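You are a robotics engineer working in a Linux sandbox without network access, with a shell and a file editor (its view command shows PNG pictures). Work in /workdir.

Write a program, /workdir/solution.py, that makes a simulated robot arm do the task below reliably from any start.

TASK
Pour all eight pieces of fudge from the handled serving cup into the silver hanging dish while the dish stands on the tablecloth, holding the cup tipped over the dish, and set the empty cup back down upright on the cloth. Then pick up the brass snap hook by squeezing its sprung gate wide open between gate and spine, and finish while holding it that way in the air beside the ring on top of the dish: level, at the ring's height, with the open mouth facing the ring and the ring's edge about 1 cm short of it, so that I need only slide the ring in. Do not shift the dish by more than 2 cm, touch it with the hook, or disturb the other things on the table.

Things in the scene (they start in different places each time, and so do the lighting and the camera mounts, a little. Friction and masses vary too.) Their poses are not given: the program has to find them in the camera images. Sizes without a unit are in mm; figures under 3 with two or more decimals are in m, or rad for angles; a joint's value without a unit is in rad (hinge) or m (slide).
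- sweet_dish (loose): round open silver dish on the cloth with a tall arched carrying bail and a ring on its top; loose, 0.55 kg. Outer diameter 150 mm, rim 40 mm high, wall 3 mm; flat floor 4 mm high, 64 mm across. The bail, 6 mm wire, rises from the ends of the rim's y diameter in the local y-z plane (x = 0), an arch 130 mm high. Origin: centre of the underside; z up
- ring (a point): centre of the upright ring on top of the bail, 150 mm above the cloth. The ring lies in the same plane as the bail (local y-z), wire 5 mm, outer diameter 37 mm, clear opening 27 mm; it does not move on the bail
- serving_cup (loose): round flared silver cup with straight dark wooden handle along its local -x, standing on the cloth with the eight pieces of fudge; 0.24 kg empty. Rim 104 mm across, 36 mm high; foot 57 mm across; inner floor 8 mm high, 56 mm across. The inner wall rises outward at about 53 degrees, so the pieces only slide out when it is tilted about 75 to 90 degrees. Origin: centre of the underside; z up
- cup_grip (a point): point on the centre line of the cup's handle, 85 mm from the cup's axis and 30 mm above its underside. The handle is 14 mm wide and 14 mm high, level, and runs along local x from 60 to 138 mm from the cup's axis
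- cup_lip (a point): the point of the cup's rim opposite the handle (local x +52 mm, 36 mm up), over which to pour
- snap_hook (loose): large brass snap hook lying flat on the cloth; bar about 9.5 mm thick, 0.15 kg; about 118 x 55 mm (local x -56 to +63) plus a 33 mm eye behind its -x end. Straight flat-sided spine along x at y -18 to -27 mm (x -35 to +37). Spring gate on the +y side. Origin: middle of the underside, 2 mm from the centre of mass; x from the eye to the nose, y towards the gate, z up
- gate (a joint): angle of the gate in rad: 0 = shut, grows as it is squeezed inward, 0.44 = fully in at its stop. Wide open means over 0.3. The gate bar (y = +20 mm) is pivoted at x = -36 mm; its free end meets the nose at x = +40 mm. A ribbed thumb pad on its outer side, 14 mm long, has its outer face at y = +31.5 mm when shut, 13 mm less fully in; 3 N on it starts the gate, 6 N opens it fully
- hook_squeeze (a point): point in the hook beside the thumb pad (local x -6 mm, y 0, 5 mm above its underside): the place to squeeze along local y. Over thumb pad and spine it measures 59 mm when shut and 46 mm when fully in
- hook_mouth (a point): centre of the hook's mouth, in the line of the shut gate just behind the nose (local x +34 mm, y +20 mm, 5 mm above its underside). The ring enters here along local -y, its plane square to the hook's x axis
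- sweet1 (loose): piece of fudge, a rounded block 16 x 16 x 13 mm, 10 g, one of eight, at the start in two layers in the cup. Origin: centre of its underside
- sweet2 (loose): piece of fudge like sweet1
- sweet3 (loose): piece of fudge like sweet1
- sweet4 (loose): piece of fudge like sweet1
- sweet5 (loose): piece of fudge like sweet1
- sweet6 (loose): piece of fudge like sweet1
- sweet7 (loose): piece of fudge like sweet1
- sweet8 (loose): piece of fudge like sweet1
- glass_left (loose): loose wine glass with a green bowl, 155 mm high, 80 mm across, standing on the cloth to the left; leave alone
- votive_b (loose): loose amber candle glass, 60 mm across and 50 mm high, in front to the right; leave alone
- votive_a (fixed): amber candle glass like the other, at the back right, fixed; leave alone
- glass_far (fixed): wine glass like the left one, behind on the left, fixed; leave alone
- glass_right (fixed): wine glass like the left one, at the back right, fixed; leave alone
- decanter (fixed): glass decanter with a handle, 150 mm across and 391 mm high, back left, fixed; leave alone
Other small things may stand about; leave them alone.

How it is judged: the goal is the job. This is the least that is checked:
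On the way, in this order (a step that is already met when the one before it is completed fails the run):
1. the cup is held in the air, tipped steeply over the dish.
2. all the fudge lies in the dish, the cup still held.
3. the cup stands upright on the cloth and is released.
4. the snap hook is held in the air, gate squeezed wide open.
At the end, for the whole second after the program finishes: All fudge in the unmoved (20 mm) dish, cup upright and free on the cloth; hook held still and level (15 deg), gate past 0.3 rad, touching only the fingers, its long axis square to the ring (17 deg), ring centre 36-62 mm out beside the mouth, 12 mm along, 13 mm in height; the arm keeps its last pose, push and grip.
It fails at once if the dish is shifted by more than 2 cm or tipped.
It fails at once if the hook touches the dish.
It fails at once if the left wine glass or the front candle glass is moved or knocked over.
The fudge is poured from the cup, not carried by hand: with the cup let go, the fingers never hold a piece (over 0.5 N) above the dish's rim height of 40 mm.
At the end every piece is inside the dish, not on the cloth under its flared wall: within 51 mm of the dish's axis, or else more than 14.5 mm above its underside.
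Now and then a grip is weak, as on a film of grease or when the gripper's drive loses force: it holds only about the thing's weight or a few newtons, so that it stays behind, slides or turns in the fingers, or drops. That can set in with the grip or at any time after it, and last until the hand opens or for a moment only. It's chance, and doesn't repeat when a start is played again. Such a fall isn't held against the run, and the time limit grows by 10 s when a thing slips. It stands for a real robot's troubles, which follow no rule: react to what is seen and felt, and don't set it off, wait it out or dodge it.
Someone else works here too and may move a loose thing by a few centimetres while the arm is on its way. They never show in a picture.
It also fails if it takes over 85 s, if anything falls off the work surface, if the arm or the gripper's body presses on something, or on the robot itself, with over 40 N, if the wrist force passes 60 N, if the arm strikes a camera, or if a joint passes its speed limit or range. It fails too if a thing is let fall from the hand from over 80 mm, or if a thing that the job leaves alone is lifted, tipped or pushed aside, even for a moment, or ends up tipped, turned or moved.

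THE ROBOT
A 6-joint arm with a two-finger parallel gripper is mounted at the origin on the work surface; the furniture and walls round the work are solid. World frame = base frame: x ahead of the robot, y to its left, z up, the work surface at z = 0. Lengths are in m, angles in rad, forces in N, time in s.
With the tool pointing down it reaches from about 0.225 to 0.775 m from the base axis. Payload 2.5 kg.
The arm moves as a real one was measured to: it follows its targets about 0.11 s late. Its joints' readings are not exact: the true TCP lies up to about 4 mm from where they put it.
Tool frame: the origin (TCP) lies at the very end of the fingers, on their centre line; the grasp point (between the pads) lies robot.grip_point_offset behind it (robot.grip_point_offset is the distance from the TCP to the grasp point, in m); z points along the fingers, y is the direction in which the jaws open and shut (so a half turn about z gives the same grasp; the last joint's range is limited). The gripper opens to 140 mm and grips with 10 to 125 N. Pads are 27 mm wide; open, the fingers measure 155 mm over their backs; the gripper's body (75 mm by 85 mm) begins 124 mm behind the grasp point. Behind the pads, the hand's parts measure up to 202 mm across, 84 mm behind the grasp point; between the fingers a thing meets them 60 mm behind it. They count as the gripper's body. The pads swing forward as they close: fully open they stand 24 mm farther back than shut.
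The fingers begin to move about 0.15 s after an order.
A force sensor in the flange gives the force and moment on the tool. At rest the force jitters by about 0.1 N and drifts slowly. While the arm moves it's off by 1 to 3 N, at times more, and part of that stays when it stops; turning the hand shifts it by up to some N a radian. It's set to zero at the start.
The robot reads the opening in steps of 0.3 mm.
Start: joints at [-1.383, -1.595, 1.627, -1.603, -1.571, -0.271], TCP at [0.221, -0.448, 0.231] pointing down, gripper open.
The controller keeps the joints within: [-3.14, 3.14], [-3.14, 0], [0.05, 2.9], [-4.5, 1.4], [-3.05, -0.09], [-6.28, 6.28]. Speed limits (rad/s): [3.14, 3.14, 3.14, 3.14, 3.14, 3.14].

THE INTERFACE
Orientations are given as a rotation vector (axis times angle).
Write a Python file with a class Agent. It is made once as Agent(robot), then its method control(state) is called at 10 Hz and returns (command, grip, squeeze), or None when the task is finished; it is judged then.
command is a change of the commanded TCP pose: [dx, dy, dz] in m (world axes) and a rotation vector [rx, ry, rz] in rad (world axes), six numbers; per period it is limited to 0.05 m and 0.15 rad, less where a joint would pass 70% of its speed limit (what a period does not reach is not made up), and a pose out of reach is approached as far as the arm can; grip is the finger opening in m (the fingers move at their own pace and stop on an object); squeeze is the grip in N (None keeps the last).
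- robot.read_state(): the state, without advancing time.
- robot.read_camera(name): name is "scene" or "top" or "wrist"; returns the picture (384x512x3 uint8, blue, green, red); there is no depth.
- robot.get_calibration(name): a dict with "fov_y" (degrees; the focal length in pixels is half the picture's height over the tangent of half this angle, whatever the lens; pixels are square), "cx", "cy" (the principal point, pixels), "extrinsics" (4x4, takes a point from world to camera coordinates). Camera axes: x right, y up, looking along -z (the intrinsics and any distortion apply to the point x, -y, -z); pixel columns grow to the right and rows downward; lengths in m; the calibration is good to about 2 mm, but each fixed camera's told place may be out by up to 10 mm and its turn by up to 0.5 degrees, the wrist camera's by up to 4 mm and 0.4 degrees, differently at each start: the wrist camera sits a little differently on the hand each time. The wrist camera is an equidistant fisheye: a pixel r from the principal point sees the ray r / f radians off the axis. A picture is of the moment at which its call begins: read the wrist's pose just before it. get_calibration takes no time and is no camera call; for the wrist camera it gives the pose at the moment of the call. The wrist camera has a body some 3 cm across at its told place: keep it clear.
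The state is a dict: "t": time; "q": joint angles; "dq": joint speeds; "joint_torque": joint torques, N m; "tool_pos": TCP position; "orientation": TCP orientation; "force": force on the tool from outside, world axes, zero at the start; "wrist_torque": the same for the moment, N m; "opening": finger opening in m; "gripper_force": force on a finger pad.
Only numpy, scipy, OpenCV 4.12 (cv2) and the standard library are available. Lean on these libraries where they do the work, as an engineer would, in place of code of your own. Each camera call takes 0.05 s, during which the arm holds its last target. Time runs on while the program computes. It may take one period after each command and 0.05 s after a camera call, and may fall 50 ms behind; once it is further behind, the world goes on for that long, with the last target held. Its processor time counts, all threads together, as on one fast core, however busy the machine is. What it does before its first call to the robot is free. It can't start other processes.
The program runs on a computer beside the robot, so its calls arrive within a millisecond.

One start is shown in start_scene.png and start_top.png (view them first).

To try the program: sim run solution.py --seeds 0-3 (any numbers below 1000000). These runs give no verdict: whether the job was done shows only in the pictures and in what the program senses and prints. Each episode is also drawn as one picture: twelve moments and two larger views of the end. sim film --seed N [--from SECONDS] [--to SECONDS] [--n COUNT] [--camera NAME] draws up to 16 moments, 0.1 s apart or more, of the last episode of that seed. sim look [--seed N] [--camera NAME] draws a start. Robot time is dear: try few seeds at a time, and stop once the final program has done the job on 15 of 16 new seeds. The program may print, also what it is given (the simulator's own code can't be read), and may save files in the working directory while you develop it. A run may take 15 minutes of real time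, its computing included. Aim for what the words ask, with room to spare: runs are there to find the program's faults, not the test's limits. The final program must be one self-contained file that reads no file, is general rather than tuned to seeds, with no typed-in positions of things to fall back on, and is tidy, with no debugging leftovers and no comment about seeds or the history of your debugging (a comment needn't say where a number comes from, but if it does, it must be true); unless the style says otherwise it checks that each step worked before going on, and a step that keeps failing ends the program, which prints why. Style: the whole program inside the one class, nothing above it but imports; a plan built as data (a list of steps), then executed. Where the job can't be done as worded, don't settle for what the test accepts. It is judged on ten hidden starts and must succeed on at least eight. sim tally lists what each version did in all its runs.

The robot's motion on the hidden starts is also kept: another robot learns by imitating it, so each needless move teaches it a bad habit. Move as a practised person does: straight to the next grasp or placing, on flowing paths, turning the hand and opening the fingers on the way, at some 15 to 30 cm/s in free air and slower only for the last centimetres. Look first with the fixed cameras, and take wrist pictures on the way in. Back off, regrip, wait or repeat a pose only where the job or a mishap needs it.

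View /workdir/start_scene.png

View /workdir/start_top.png

```bash
cd /workdir; ls -la; sim --help; nproc; python3 -c "import cv2,scipy,numpy;print(cv2.__version__,scipy.__version__,numpy.__version__)"
```

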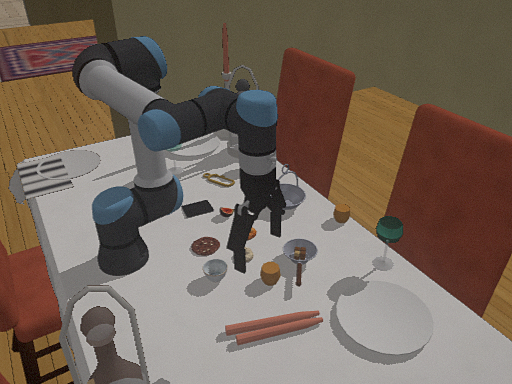

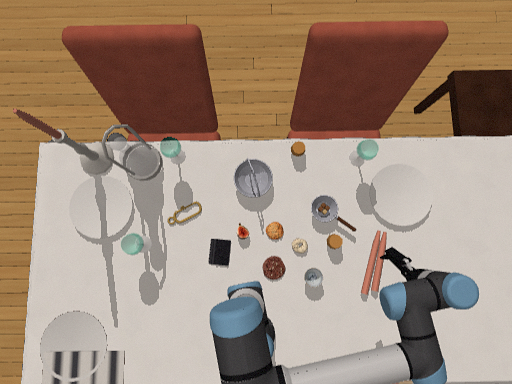

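```text
total 660
drwxr-xr-x  3 agent agent   4096 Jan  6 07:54 .
drwxr-xr-x 23 root  root    4096 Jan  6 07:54 ..
drwxr-xr-x  2 agent agent   4096 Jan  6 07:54 pics
-rw-r--r--  1 agent agent 347334 Jan  1  1970 start_scene.png
-rw-r--r--  1 agent agent 311452 Jan  1  1970 start_top.png
usage: sim [-h] {run,look,film,tally} ...

positional arguments:
  {run,look,film,tally}

options:
  -h, --help            show this help message and exit
4
4.12.0 1.16.1 2.3.5
```

```bash
cd /workdir; for c in run look film tally; do sim $c --help; done; sim look --seed 1 --camera top; sim look --seed 1 --camera wrist; ls -la pics
```

```text
usage: sim run [-h] [--seeds SEEDS] [--film] program

positional arguments:
  program

options:
  -h, --help     show this help message and exit
  --seeds SEEDS
  --film
usage: sim look [-h] [--seed SEED] [--camera CAMERA]

options:
  -h, --help       show this help message and exit
  --seed SEED
  --camera CAMERA
usage: sim film [-h] [--seed SEED] [--from START] [--to STOP] [--n N]
                [--camera CAMERA]

options:
  -h, --help       show this help message and exit
  --seed SEED
  --from START
  --to STOP
  --n N
  --camera CAMERA
usage: sim tally [-h] [program]

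positional arguments:
  program

options:
  -h, --help  show this help message and exit
picture: /workdir/pics/look_1.png
picture: /workdir/pics/look_2.png
total 576
drwxr-xr-x 2 agent agent   4096 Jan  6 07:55 .
drwxr-xr-x 3 agent agent   4096 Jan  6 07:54 ..
-rw-r--r-- 1 agent agent 317056 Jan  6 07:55 look_1.png
-rw-r--r-- 1 agent agent 260166 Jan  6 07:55 look_2.png
```

View /workdir/pics/look_1.png

View /workdir/pics/look_2.png

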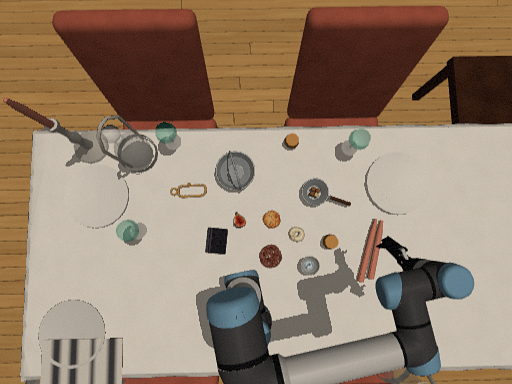

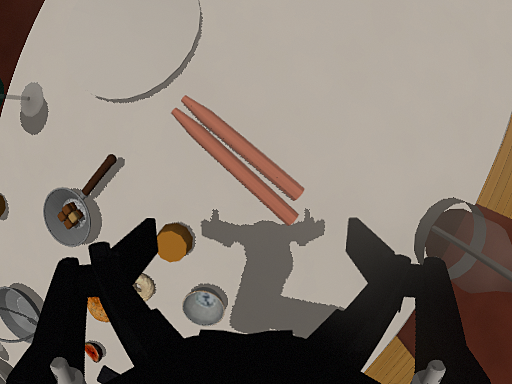

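```bash
cd /workdir; mkdir -p data; cat > grab.py <<'E'
import numpy as np, pickle, os, time
class Agent:
    def __init__(s, robot):
        s.r=robot
    def control(s, st):
        d={'state':st}
        for n in ('top','scene','wrist'):
            d[n]=(s.r.read_camera(n), s.r.get_calibration(n))
        k=int(d['top'][0].astype(np.int64).sum())
        pickle.dump(d,open(f'/workdir/data/start_{k}.pkl','wb'))
        print(k, s.r.grip_point_offset, [a for a in dir(s.r) if a[0]!='_'])
        np.set_printoptions(precision=4,suppress=True)
        print(st)
        for n in ('top','scene','wrist'): print(n,d[n][1])
        return None
E
time sim run grab.py --seeds 0-7 | head -90; ls data
```

```text
seed 0: ran (1.45 s)
  peaks (forces smoothed over 0.04 s; joint_speed as a share of its limit): {'wrist_N': 0.03, 'joint_speed': 0.0}
  printed:
    80230942 0.0188 ['IKError', 'get_calibration', 'grip_point_offset', 'read_camera', 'read_state']
    {'t': 0.0, 'q': array([-1.3833, -1.5945,  1.6272, -1.6035, -1.5708, -0.2713]), 'dq': array([ 0.0005, -0.0001, -0.0005, -0.0003, -0.0001, -0.0001]), 'joint_torque': array([  0.0058, -22.3435, -23.726 ,  -2.6582,  -0.0018,   0.0027]), 'tool_pos': array([ 0.2214, -0.4483,  0.2312]), 'orientation': array([ 2.6684, -1.6581, -0.    ]), 'force': array([0., 0., 0.]), 'wrist_torque': array([-0.    , -0.0007,  0.0004]), 'gripper_force': 0.0, 'opening': 0.140007}
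    top {'fov_y': 56.643270525442105, 'cx': 250.4866119292433, 'cy': 191.1061275198475, 'extrinsics': array([[-0.0002, -1.    ,  0.0017,  0.0193],
           [ 0.9909,  0.    ,  0.1348, -0.5262],
           [-0.1348,  0.0017,  0.9909, -1.357 ],
           [ 0.    ,  0.    ,  0.    ,  1.    ]])}
    scene {'fov_y': 46.165594636536824, 'cx': 262.7362498836508, 'cy': 181.40261996282715, 'extrinsics': array([[ 0.8471, -0.5306, -0.0306, -0.4158],
           [ 0.3036,  0.4357,  0.8473, -0.2421],
           [-0.4362, -0.7271,  0.5302, -1.4047],
           [ 0.    ,  0.    ,  0.    ,  1.    ]])}
    wrist {'fov_y': 65.70646984690485, 'cx': 256.1342562106981, 'cy': 195.57434731447952, 'extrinsics': array([[-0.8964, -0.4432,  0.0011,  0.0005],
           [ 0.4326, -0.8756, -0.215 , -0.4612],
           [ 0.0962, -0.1922,  0.9766, -0.5676],
           [ 0.    ,  0.    ,  0.    ,  1.    ]])}
seed 1: ran (1.45 s)
  peaks (forces smoothed over 0.04 s; joint_speed as a share of its limit): {'wrist_N': 0.03, 'joint_speed': 0.0}
  printed:
    76660217 0.0188 ['IKError', 'get_calibration', 'grip_point_offset', 'read_camera', 'read_state']
    {'t': 0.0, 'q': array([-1.3833, -1.5945,  1.6272, -1.6035, -1.5708, -0.2713]), 'dq': array([ 0.0001,  0.0002, -0.0004, -0.    ,  0.001 ,  0.0005]), 'joint_torque': array([  0.0072, -22.3522, -23.7228,  -2.6572,   0.0054,   0.0062]), 'tool_pos': array([ 0.2214, -0.4483,  0.2312]), 'orientation': array([ 2.6684, -1.6581, -0.    ]), 'force': array([0., 0., 0.]), 'wrist_torque': array([0.0077, 0.0051, 0.0029]), 'gripper_force': 0.0, 'opening': 0.140007}
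    top {'fov_y': 56.643270525442105, 'cx': 250.4866119292433, 'cy': 191.1061275198475, 'extrinsics': array([[-0.0191, -0.9998,  0.0019,  0.0161],
           [ 0.9937, -0.0187,  0.1108, -0.4869],
           [-0.1107,  0.004 ,  0.9938, -1.3623],
           [ 0.    ,  0.    ,  0.    ,  1.    ]])}
    scene {'fov_y': 46.165594636536824, 'cx': 262.7362498836508, 'cy': 181.40261996282715, 'extrinsics': array([[ 0.8516, -0.5242, -0.0028, -0.4387],
           [ 0.2791,  0.4489,  0.8489, -0.2459],
           [-0.4437, -0.7237,  0.5286, -1.3781],
           [ 0.    ,  0.    ,  0.    ,  1.    ]])}
    wrist {'fov_y': 65.70646984690485, 'cx': 256.1342562106981, 'cy': 195.57434731447952, 'extrinsics': array([[-0.8964, -0.4432,  0.0011,  0.0005],
           [ 0.4326, -0.8756, -0.215 , -0.4612],
           [ 0.0962, -0.1922,  0.9766, -0.5676],
           [ 0.    ,  0.    ,  0.    ,  1.    ]])}
seed 2: ran (1.45 s)
  peaks (forces smoothed over 0.04 s; joint_speed as a share of its limit): {'wrist_N': 0.03, 'joint_speed': 0.0}
  printed:
    81442897 0.0188 ['IKError', 'get_calibration', 'grip_point_offset', 'read_camera', 'read_state']
    {'t': 0.0, 'q': array([-1.3833, -1.5945,  1.6272, -1.6035, -1.5708, -0.2713]), 'dq': array([-0.    , -0.0002,  0.0005,  0.0002,  0.0007, -0.0005]), 'joint_torque': array([  0.0058, -22.3579, -23.7263,  -2.6583,  -0.0012,  -0.0047]), 'tool_pos': array([ 0.2214, -0.4483,  0.2312]), 'orientation': array([ 2.6684, -1.6581, -0.    ]), 'force': array([0., 0., 0.]), 'wrist_torque': array([-0.0001,  0.0011,  0.0008]), 'gripper_force': 0.0, 'opening': 0.140007}
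    top {'fov_y': 56.643270525442105, 'cx': 250.4866119292433, 'cy': 191.1061275198475, 'extrinsics': array([[-0.0298, -0.9995, -0.0078,  0.0238],
           [ 0.9907, -0.0306,  0.1328, -0.5114],
           [-0.133 , -0.0037,  0.9911, -1.3854],
           [ 0.    ,  0.    ,  0.    ,  1.    ]])}
    scene {'fov_y': 46.165594636536824, 'cx': 262.7362498836508, 'cy': 181.40261996282715, 'extrinsics': array([[ 0.8551, -0.5184,  0.0024, -0.4249],
           [ 0.2745,  0.4567,  0.8462, -0.2263],
           [-0.4398, -0.7229,  0.5328, -1.4062],
           [ 0.    ,  0.    ,  0.    ,  1.    ]])}
    wrist {'fov_y': 65.70646984690485, 'cx': 256.1342562106981, 'cy': 195.57434731447952, 'extrinsics': array([[-0.8964, -0.4432,  0.0011,  0.0005],
           [ 0.4326, -0.8756, -0.215 , -0.4612],
           [ 0.0962, -0.1922,  0.9766, -0.5676],
           [ 0.    ,  0.    ,  0.    ,  1.    ]])}
seed 3: ran (1.45 s)
  peaks (forces smoothed over 0.04 s; joint_speed as a share of its limit): {'wrist_N': 0.03, 'joint_speed': 0.0}
  printed:
    79121659 0.0188 ['IKError', 'get_calibration', 'grip_point_offset', 'read_camera', 'read_state']
    {'t': 0.0, 'q': array([-1.3833, -1.5945,  1.6272, -1.6035, -1.5708, -0.2713]), 'dq': array([-0.0001,  0.0004,  0.0002,  0.0003,  0.0002, -0.0004]), 'joint_torque': array([  0.0003, -22.3677, -23.7278,  -2.651 ,   0.0019,  -0.0009]), 'tool_pos': array([ 0.2214, -0.4483,  0.2312]), 'orientation': array([ 2.6684, -1.6581, -0.    ]), 'force': array([0., 0., 0.]), 'wrist_torque': array([-0.0061,  0.001 ,  0.0046]), 'gripper_force': 0.0, 'opening': 0.140007}
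    top {'fov_y': 56.643270525442105, 'cx': 250.4866119292433, 'cy': 191.1061275198475, 'extrinsics': array([[-0.0123, -0.9999, -0.0019,  0.0097],
           [ 0.9929, -0.0124,  0.118 , -0.5048],
           [-0.118 , -0.0004,  0.993 , -1.3854],
           [ 0.    ,  0.    ,  0.    ,  1.    ]])}
    scene {'fov_y': 46.165594636536824, 'cx': 262.7362498836508, 'cy': 181.40261996282715, 'extrinsics': array([[ 0.867 , -0.4978,  0.0242, -0.423 ],
           [ 0.2471,  0.4715,  0.8465, -0.2276],
           [-0.4328, -0.7279,  0.5318, -1.398 ],
           [ 0.    ,  0.    ,  0.    ,  1.    ]])}
    wrist {'fov_y': 65.70646984690485, 'cx': 256.1342562106981, 'cy': 195.57434731447952, 'extrinsics': array([[-0.8964, -0.4432,  0.0011,  0.0005],
           [ 0.4326, -0.8756, -0.215 , -0.4612],
           [ 0.0962, -0.1922,  0.9766, -0.5676],
           [ 0.    ,  0.    ,  0.    ,  1.    ]])}
seed 4: ran (1.45 s)
  peaks (forces smoothed over 0.04 s; joint_speed as a share of its limit): {'wrist_N': 0.03, 'joint_speed': 0.0}
  printed:
    84526065 0.0188 ['IKError', 'get_calibration', 'grip_point_offset', 'read_camera', 'read_state']
    {'t': 0.0, 'q': array([-1.3833, -1.5945,  1.6272, -1.6035, -1.5708, -0.2713]), 'dq': array([ 0.0001,  0.0002, -0.    , -0.0003,  0.0001,  0.0001]), 'joint_torque': array([  0.0047, -22.363 , -23.7278,  -2.6557,  -0.0071,  -0.0036]), 'tool_pos': array([ 0.2214, -0.4483,  0.2312]), 'orientation': array([ 2.6684, -1.6581, -0.    ]), 'force': array([0., 0., 0.]), 'wrist_torque': array([ 0.0011, -0.002 ,  0.0094]), 'gripper_force': 0.0, 'opening': 0.140007}
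    top {'fov_y': 56.643270525442105, 'cx': 250.4866119292433, 'cy': 191.1061275198475, 'extrinsics': array([[-0.0353, -0.9994,  0.0038,  0.0165],
           [ 0.99  , -0.0345,  0.137 , -0.5247],
           [-0.1367,  0.0087,  0.9906, -1.3436],
           [ 0.    ,  0.    ,  0.    ,  1.    ]])}
    scene {'fov_y': 46.165594636536824, 'cx': 262.7362498836508, 'cy': 181.40261996282715, 'extrinsics': array([[ 0.8541, -0.5201,  0.0018, -0.4293],
           [ 0.2853,  0.4713,  0.8346, -0.2283],
           [-0.4349, -0.7123,  0.5509, -1.3977],
           [ 0.    ,  0.    ,  0.    ,  1.    ]])}
    wrist {'fov_y': 65.70646984690485, 'cx': 256.1342562106981, 'cy': 195.57434731447952, 'extrinsics': array([[-0.8964, -0.4432,  0.0011,  0.0005],
           [ 0.4326, -0.8756, -0.215 , -0.4612],
           [ 0.0962, -0.1922,  0.9766, -0.5676],
           [ 0.    ,  0.    ,  0.    ,  1.    ]])}
seed 5: ran (1.45 s)
  peaks (forces smoothed over 0.04 s; joint_speed as a share of its limit): {'wrist_N': 0.03, 'joint_speed': 0.0}
  printed:
    81012111 0.0188 ['IKError', 'get_calibration', 'grip_point_offset', 'read_camera', 'read_state']
    {'t': 0.0, 'q': array([-1.3833, -1.5945,  1.6272, -1.6035, -1.5708, -0.2713]), 'dq': array([ 0.0003,  0.0007, -0.0002, -0.0006,  0.0005, -0.0001]), 'joint_torque': array([  0.0053, -22.3751, -23.7344,  -2.6527,  -0.0089,   0.0031]), 'tool_pos': array([ 0.2214, -0.4483,  0.2312]), 'orientation': array([ 2.6684, -1.6581, -0.    ]), 'force': array([0., 0., 0.]), 'wrist_torque': array([-0.0091, -0.0032, -0.0008]), 'gripper_force': 0.0, 'opening': 0.140007}
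start_71369033.pkl
start_71941351.pkl
start_76660217.pkl
start_79121659.pkl
start_80230942.pkl
start_81012111.pkl
start_81442897.pkl
start_84526065.pkl

real	0m15.851s
user	0m0.030s
sys	0m0.006s
```

```bash
cd /workdir; cat > v.py <<'E'
import pickle,glob,cv2,numpy as np
fs=sorted(glob.glob('data/start_*'))
ims=[];im2=[]
for f in fs:
    d=pickle.load(open(f,'rb'))
    ims.append(cv2.resize(d['top'][0][110:300,90:410],None,fx=3,fy=3,interpolation=cv2.INTER_CUBIC))
    im2.append(cv2.resize(d['scene'][0][130:320,130:450],None,fx=3,fy=3,interpolation=cv2.INTER_CUBIC))
cv2.imwrite('pics/a.png',np.vstack([np.hstack(ims[i:i+2]) for i in range(0,8,2)]))
cv2.imwrite('pics/b.png',np.vstack([np.hstack(im2[i:i+2]) for i in range(0,4,2)]))
E
python3 v.py
```

View /workdir/pics/a.png

View /workdir/pics/b.png

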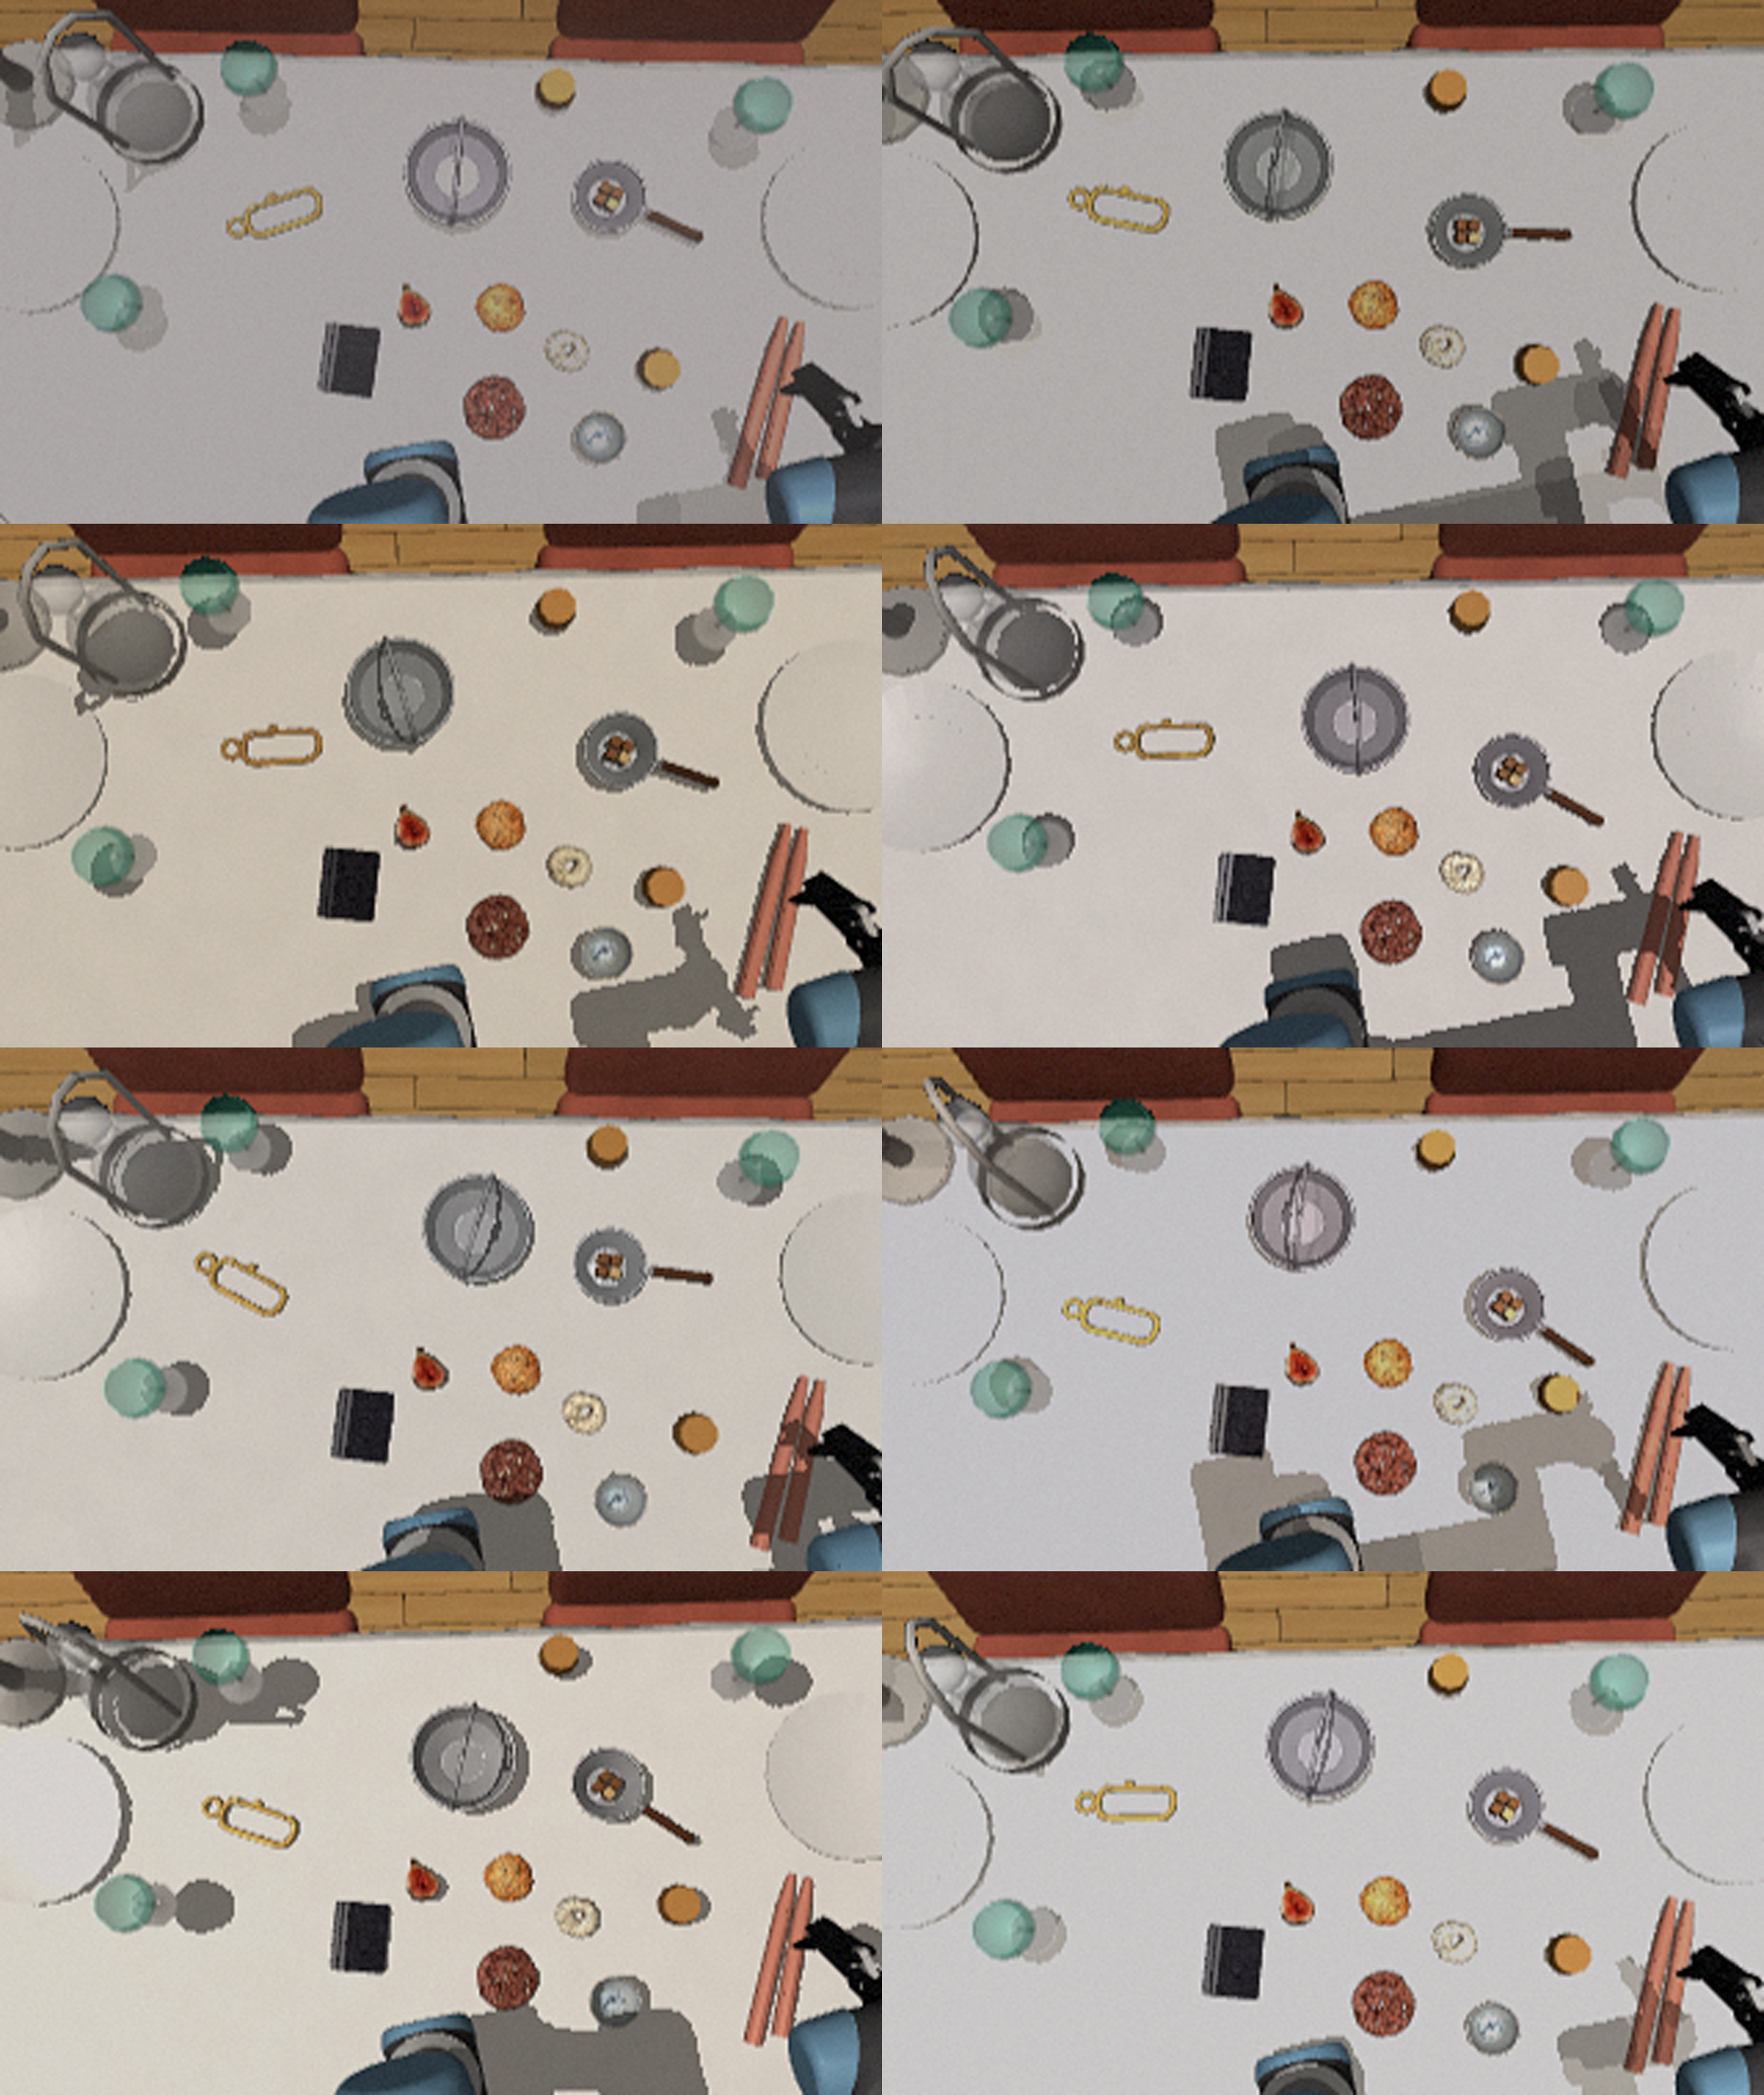

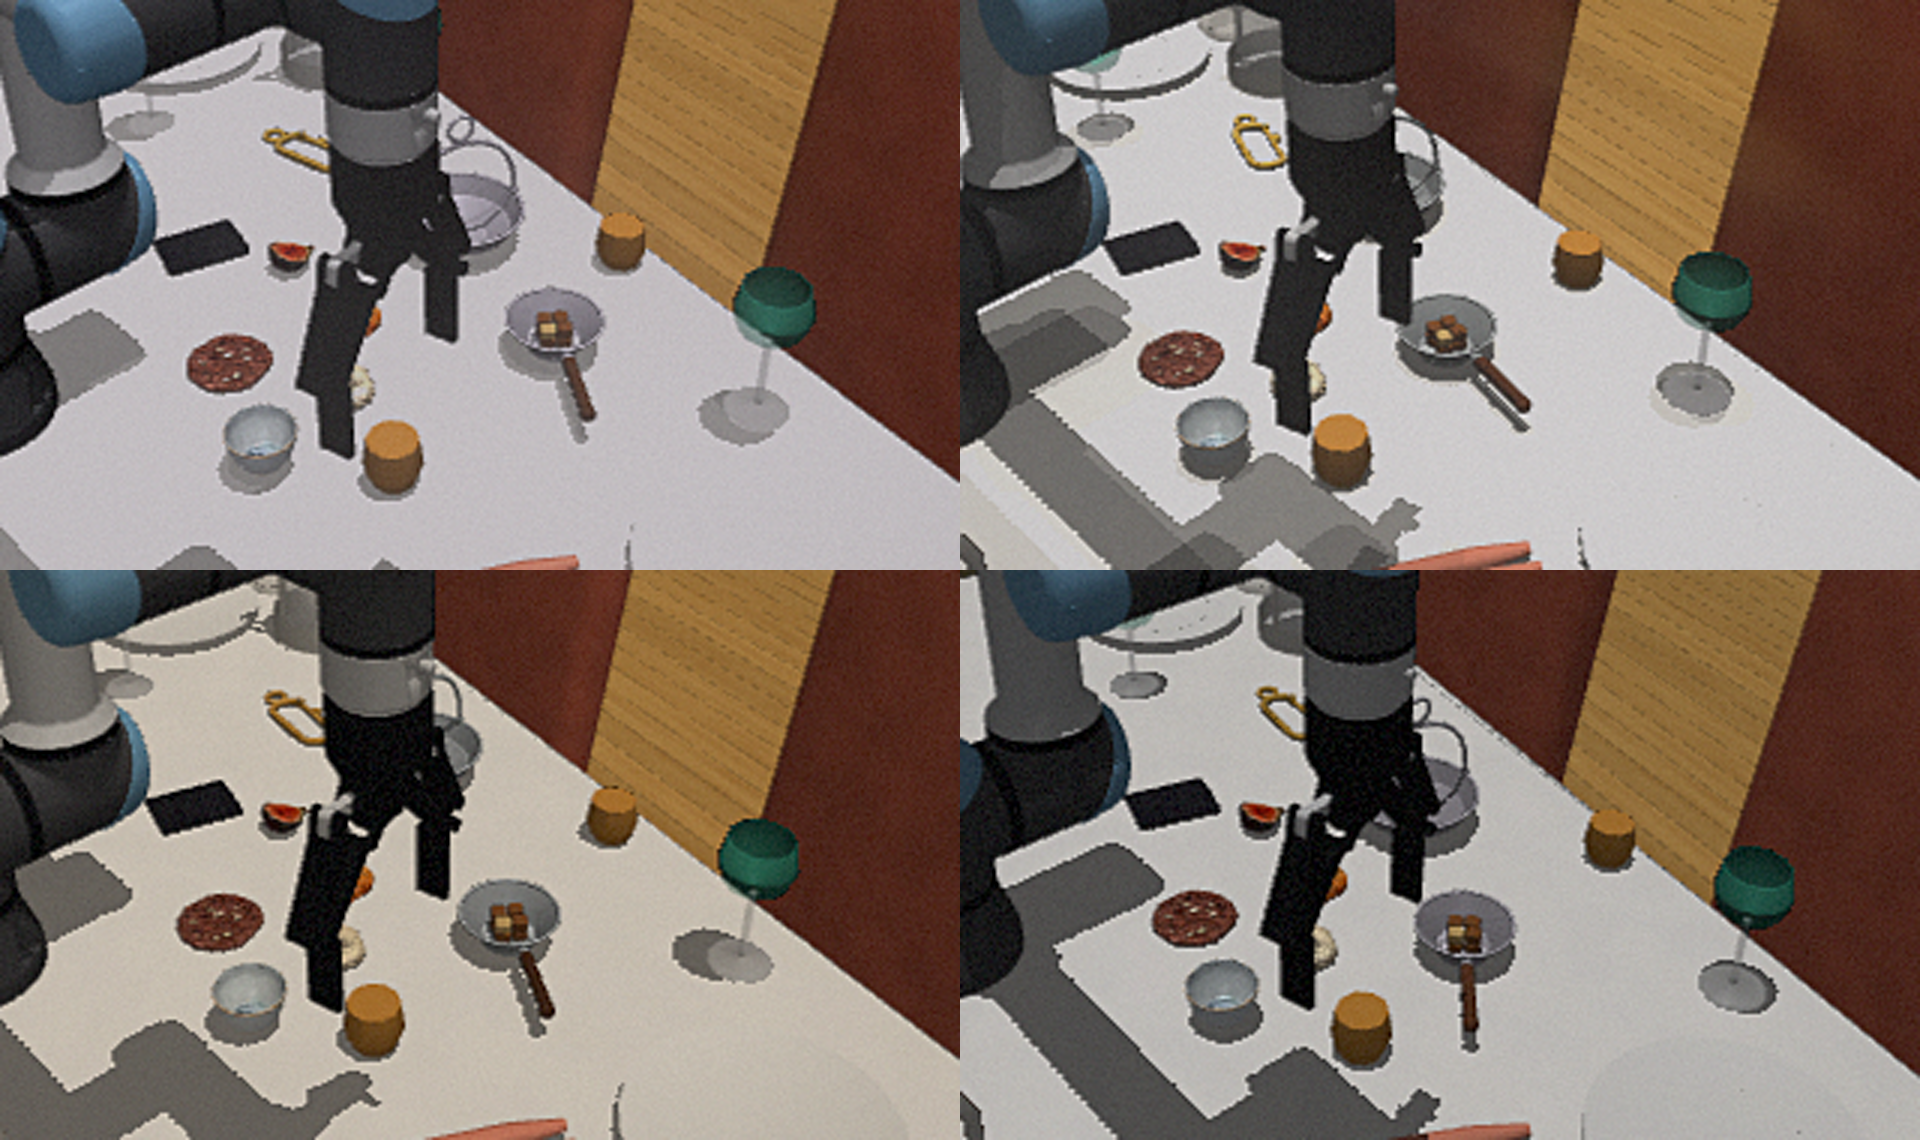

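```bash
cd /workdir; cat > v2.py <<'E'
import pickle,glob,cv2,numpy as np
def proj(cal,P,fish=False):
    E=np.array(cal['extrinsics']);c=P@E[:3,:3].T+E[:3,3];f=192/np.tan(np.radians(cal['fov_y'])/2)
    return np.stack([cal['cx']+f*c[...,0]/-c[...,2],cal['cy']+f*c[...,1]/c[...,2]],-1)
fs=sorted(glob.glob('data/start_*'))
out=[]
for f in fs[:4]:
    d=pickle.load(open(f,'rb'));im,cal=d['top']
    X,Y=np.meshgrid(np.arange(.75,.1,-.002),np.arange(.6,-.6,-.002),indexing='ij')
    uv=proj(cal,np.stack([X,Y,0*X+.02],-1)).astype('f4')
    r=cv2.remap(im,uv[...,0],uv[...,1],cv2.INTER_LINEAR)
    cloth=np.median(r.reshape(-1,3),0);n=r/cloth
    ch=(n[...,2]-n[...,0])/(n.sum(-1)/3+.05)
    out.append(np.hstack([r,np.clip(n*200,0,255).astype('u1'),cv2.cvtColor(np.clip(ch*200,0,255).astype('u1'),8)]))
    print(cloth)
cv2.imwrite('pics/a.png',np.vstack(out))
E
python3 v2.py
```

View /workdir/pics/a.png

```text
[165. 165. 170.]
[171. 172. 176.]
[174. 189. 199.]
[190. 195. 202.]
```

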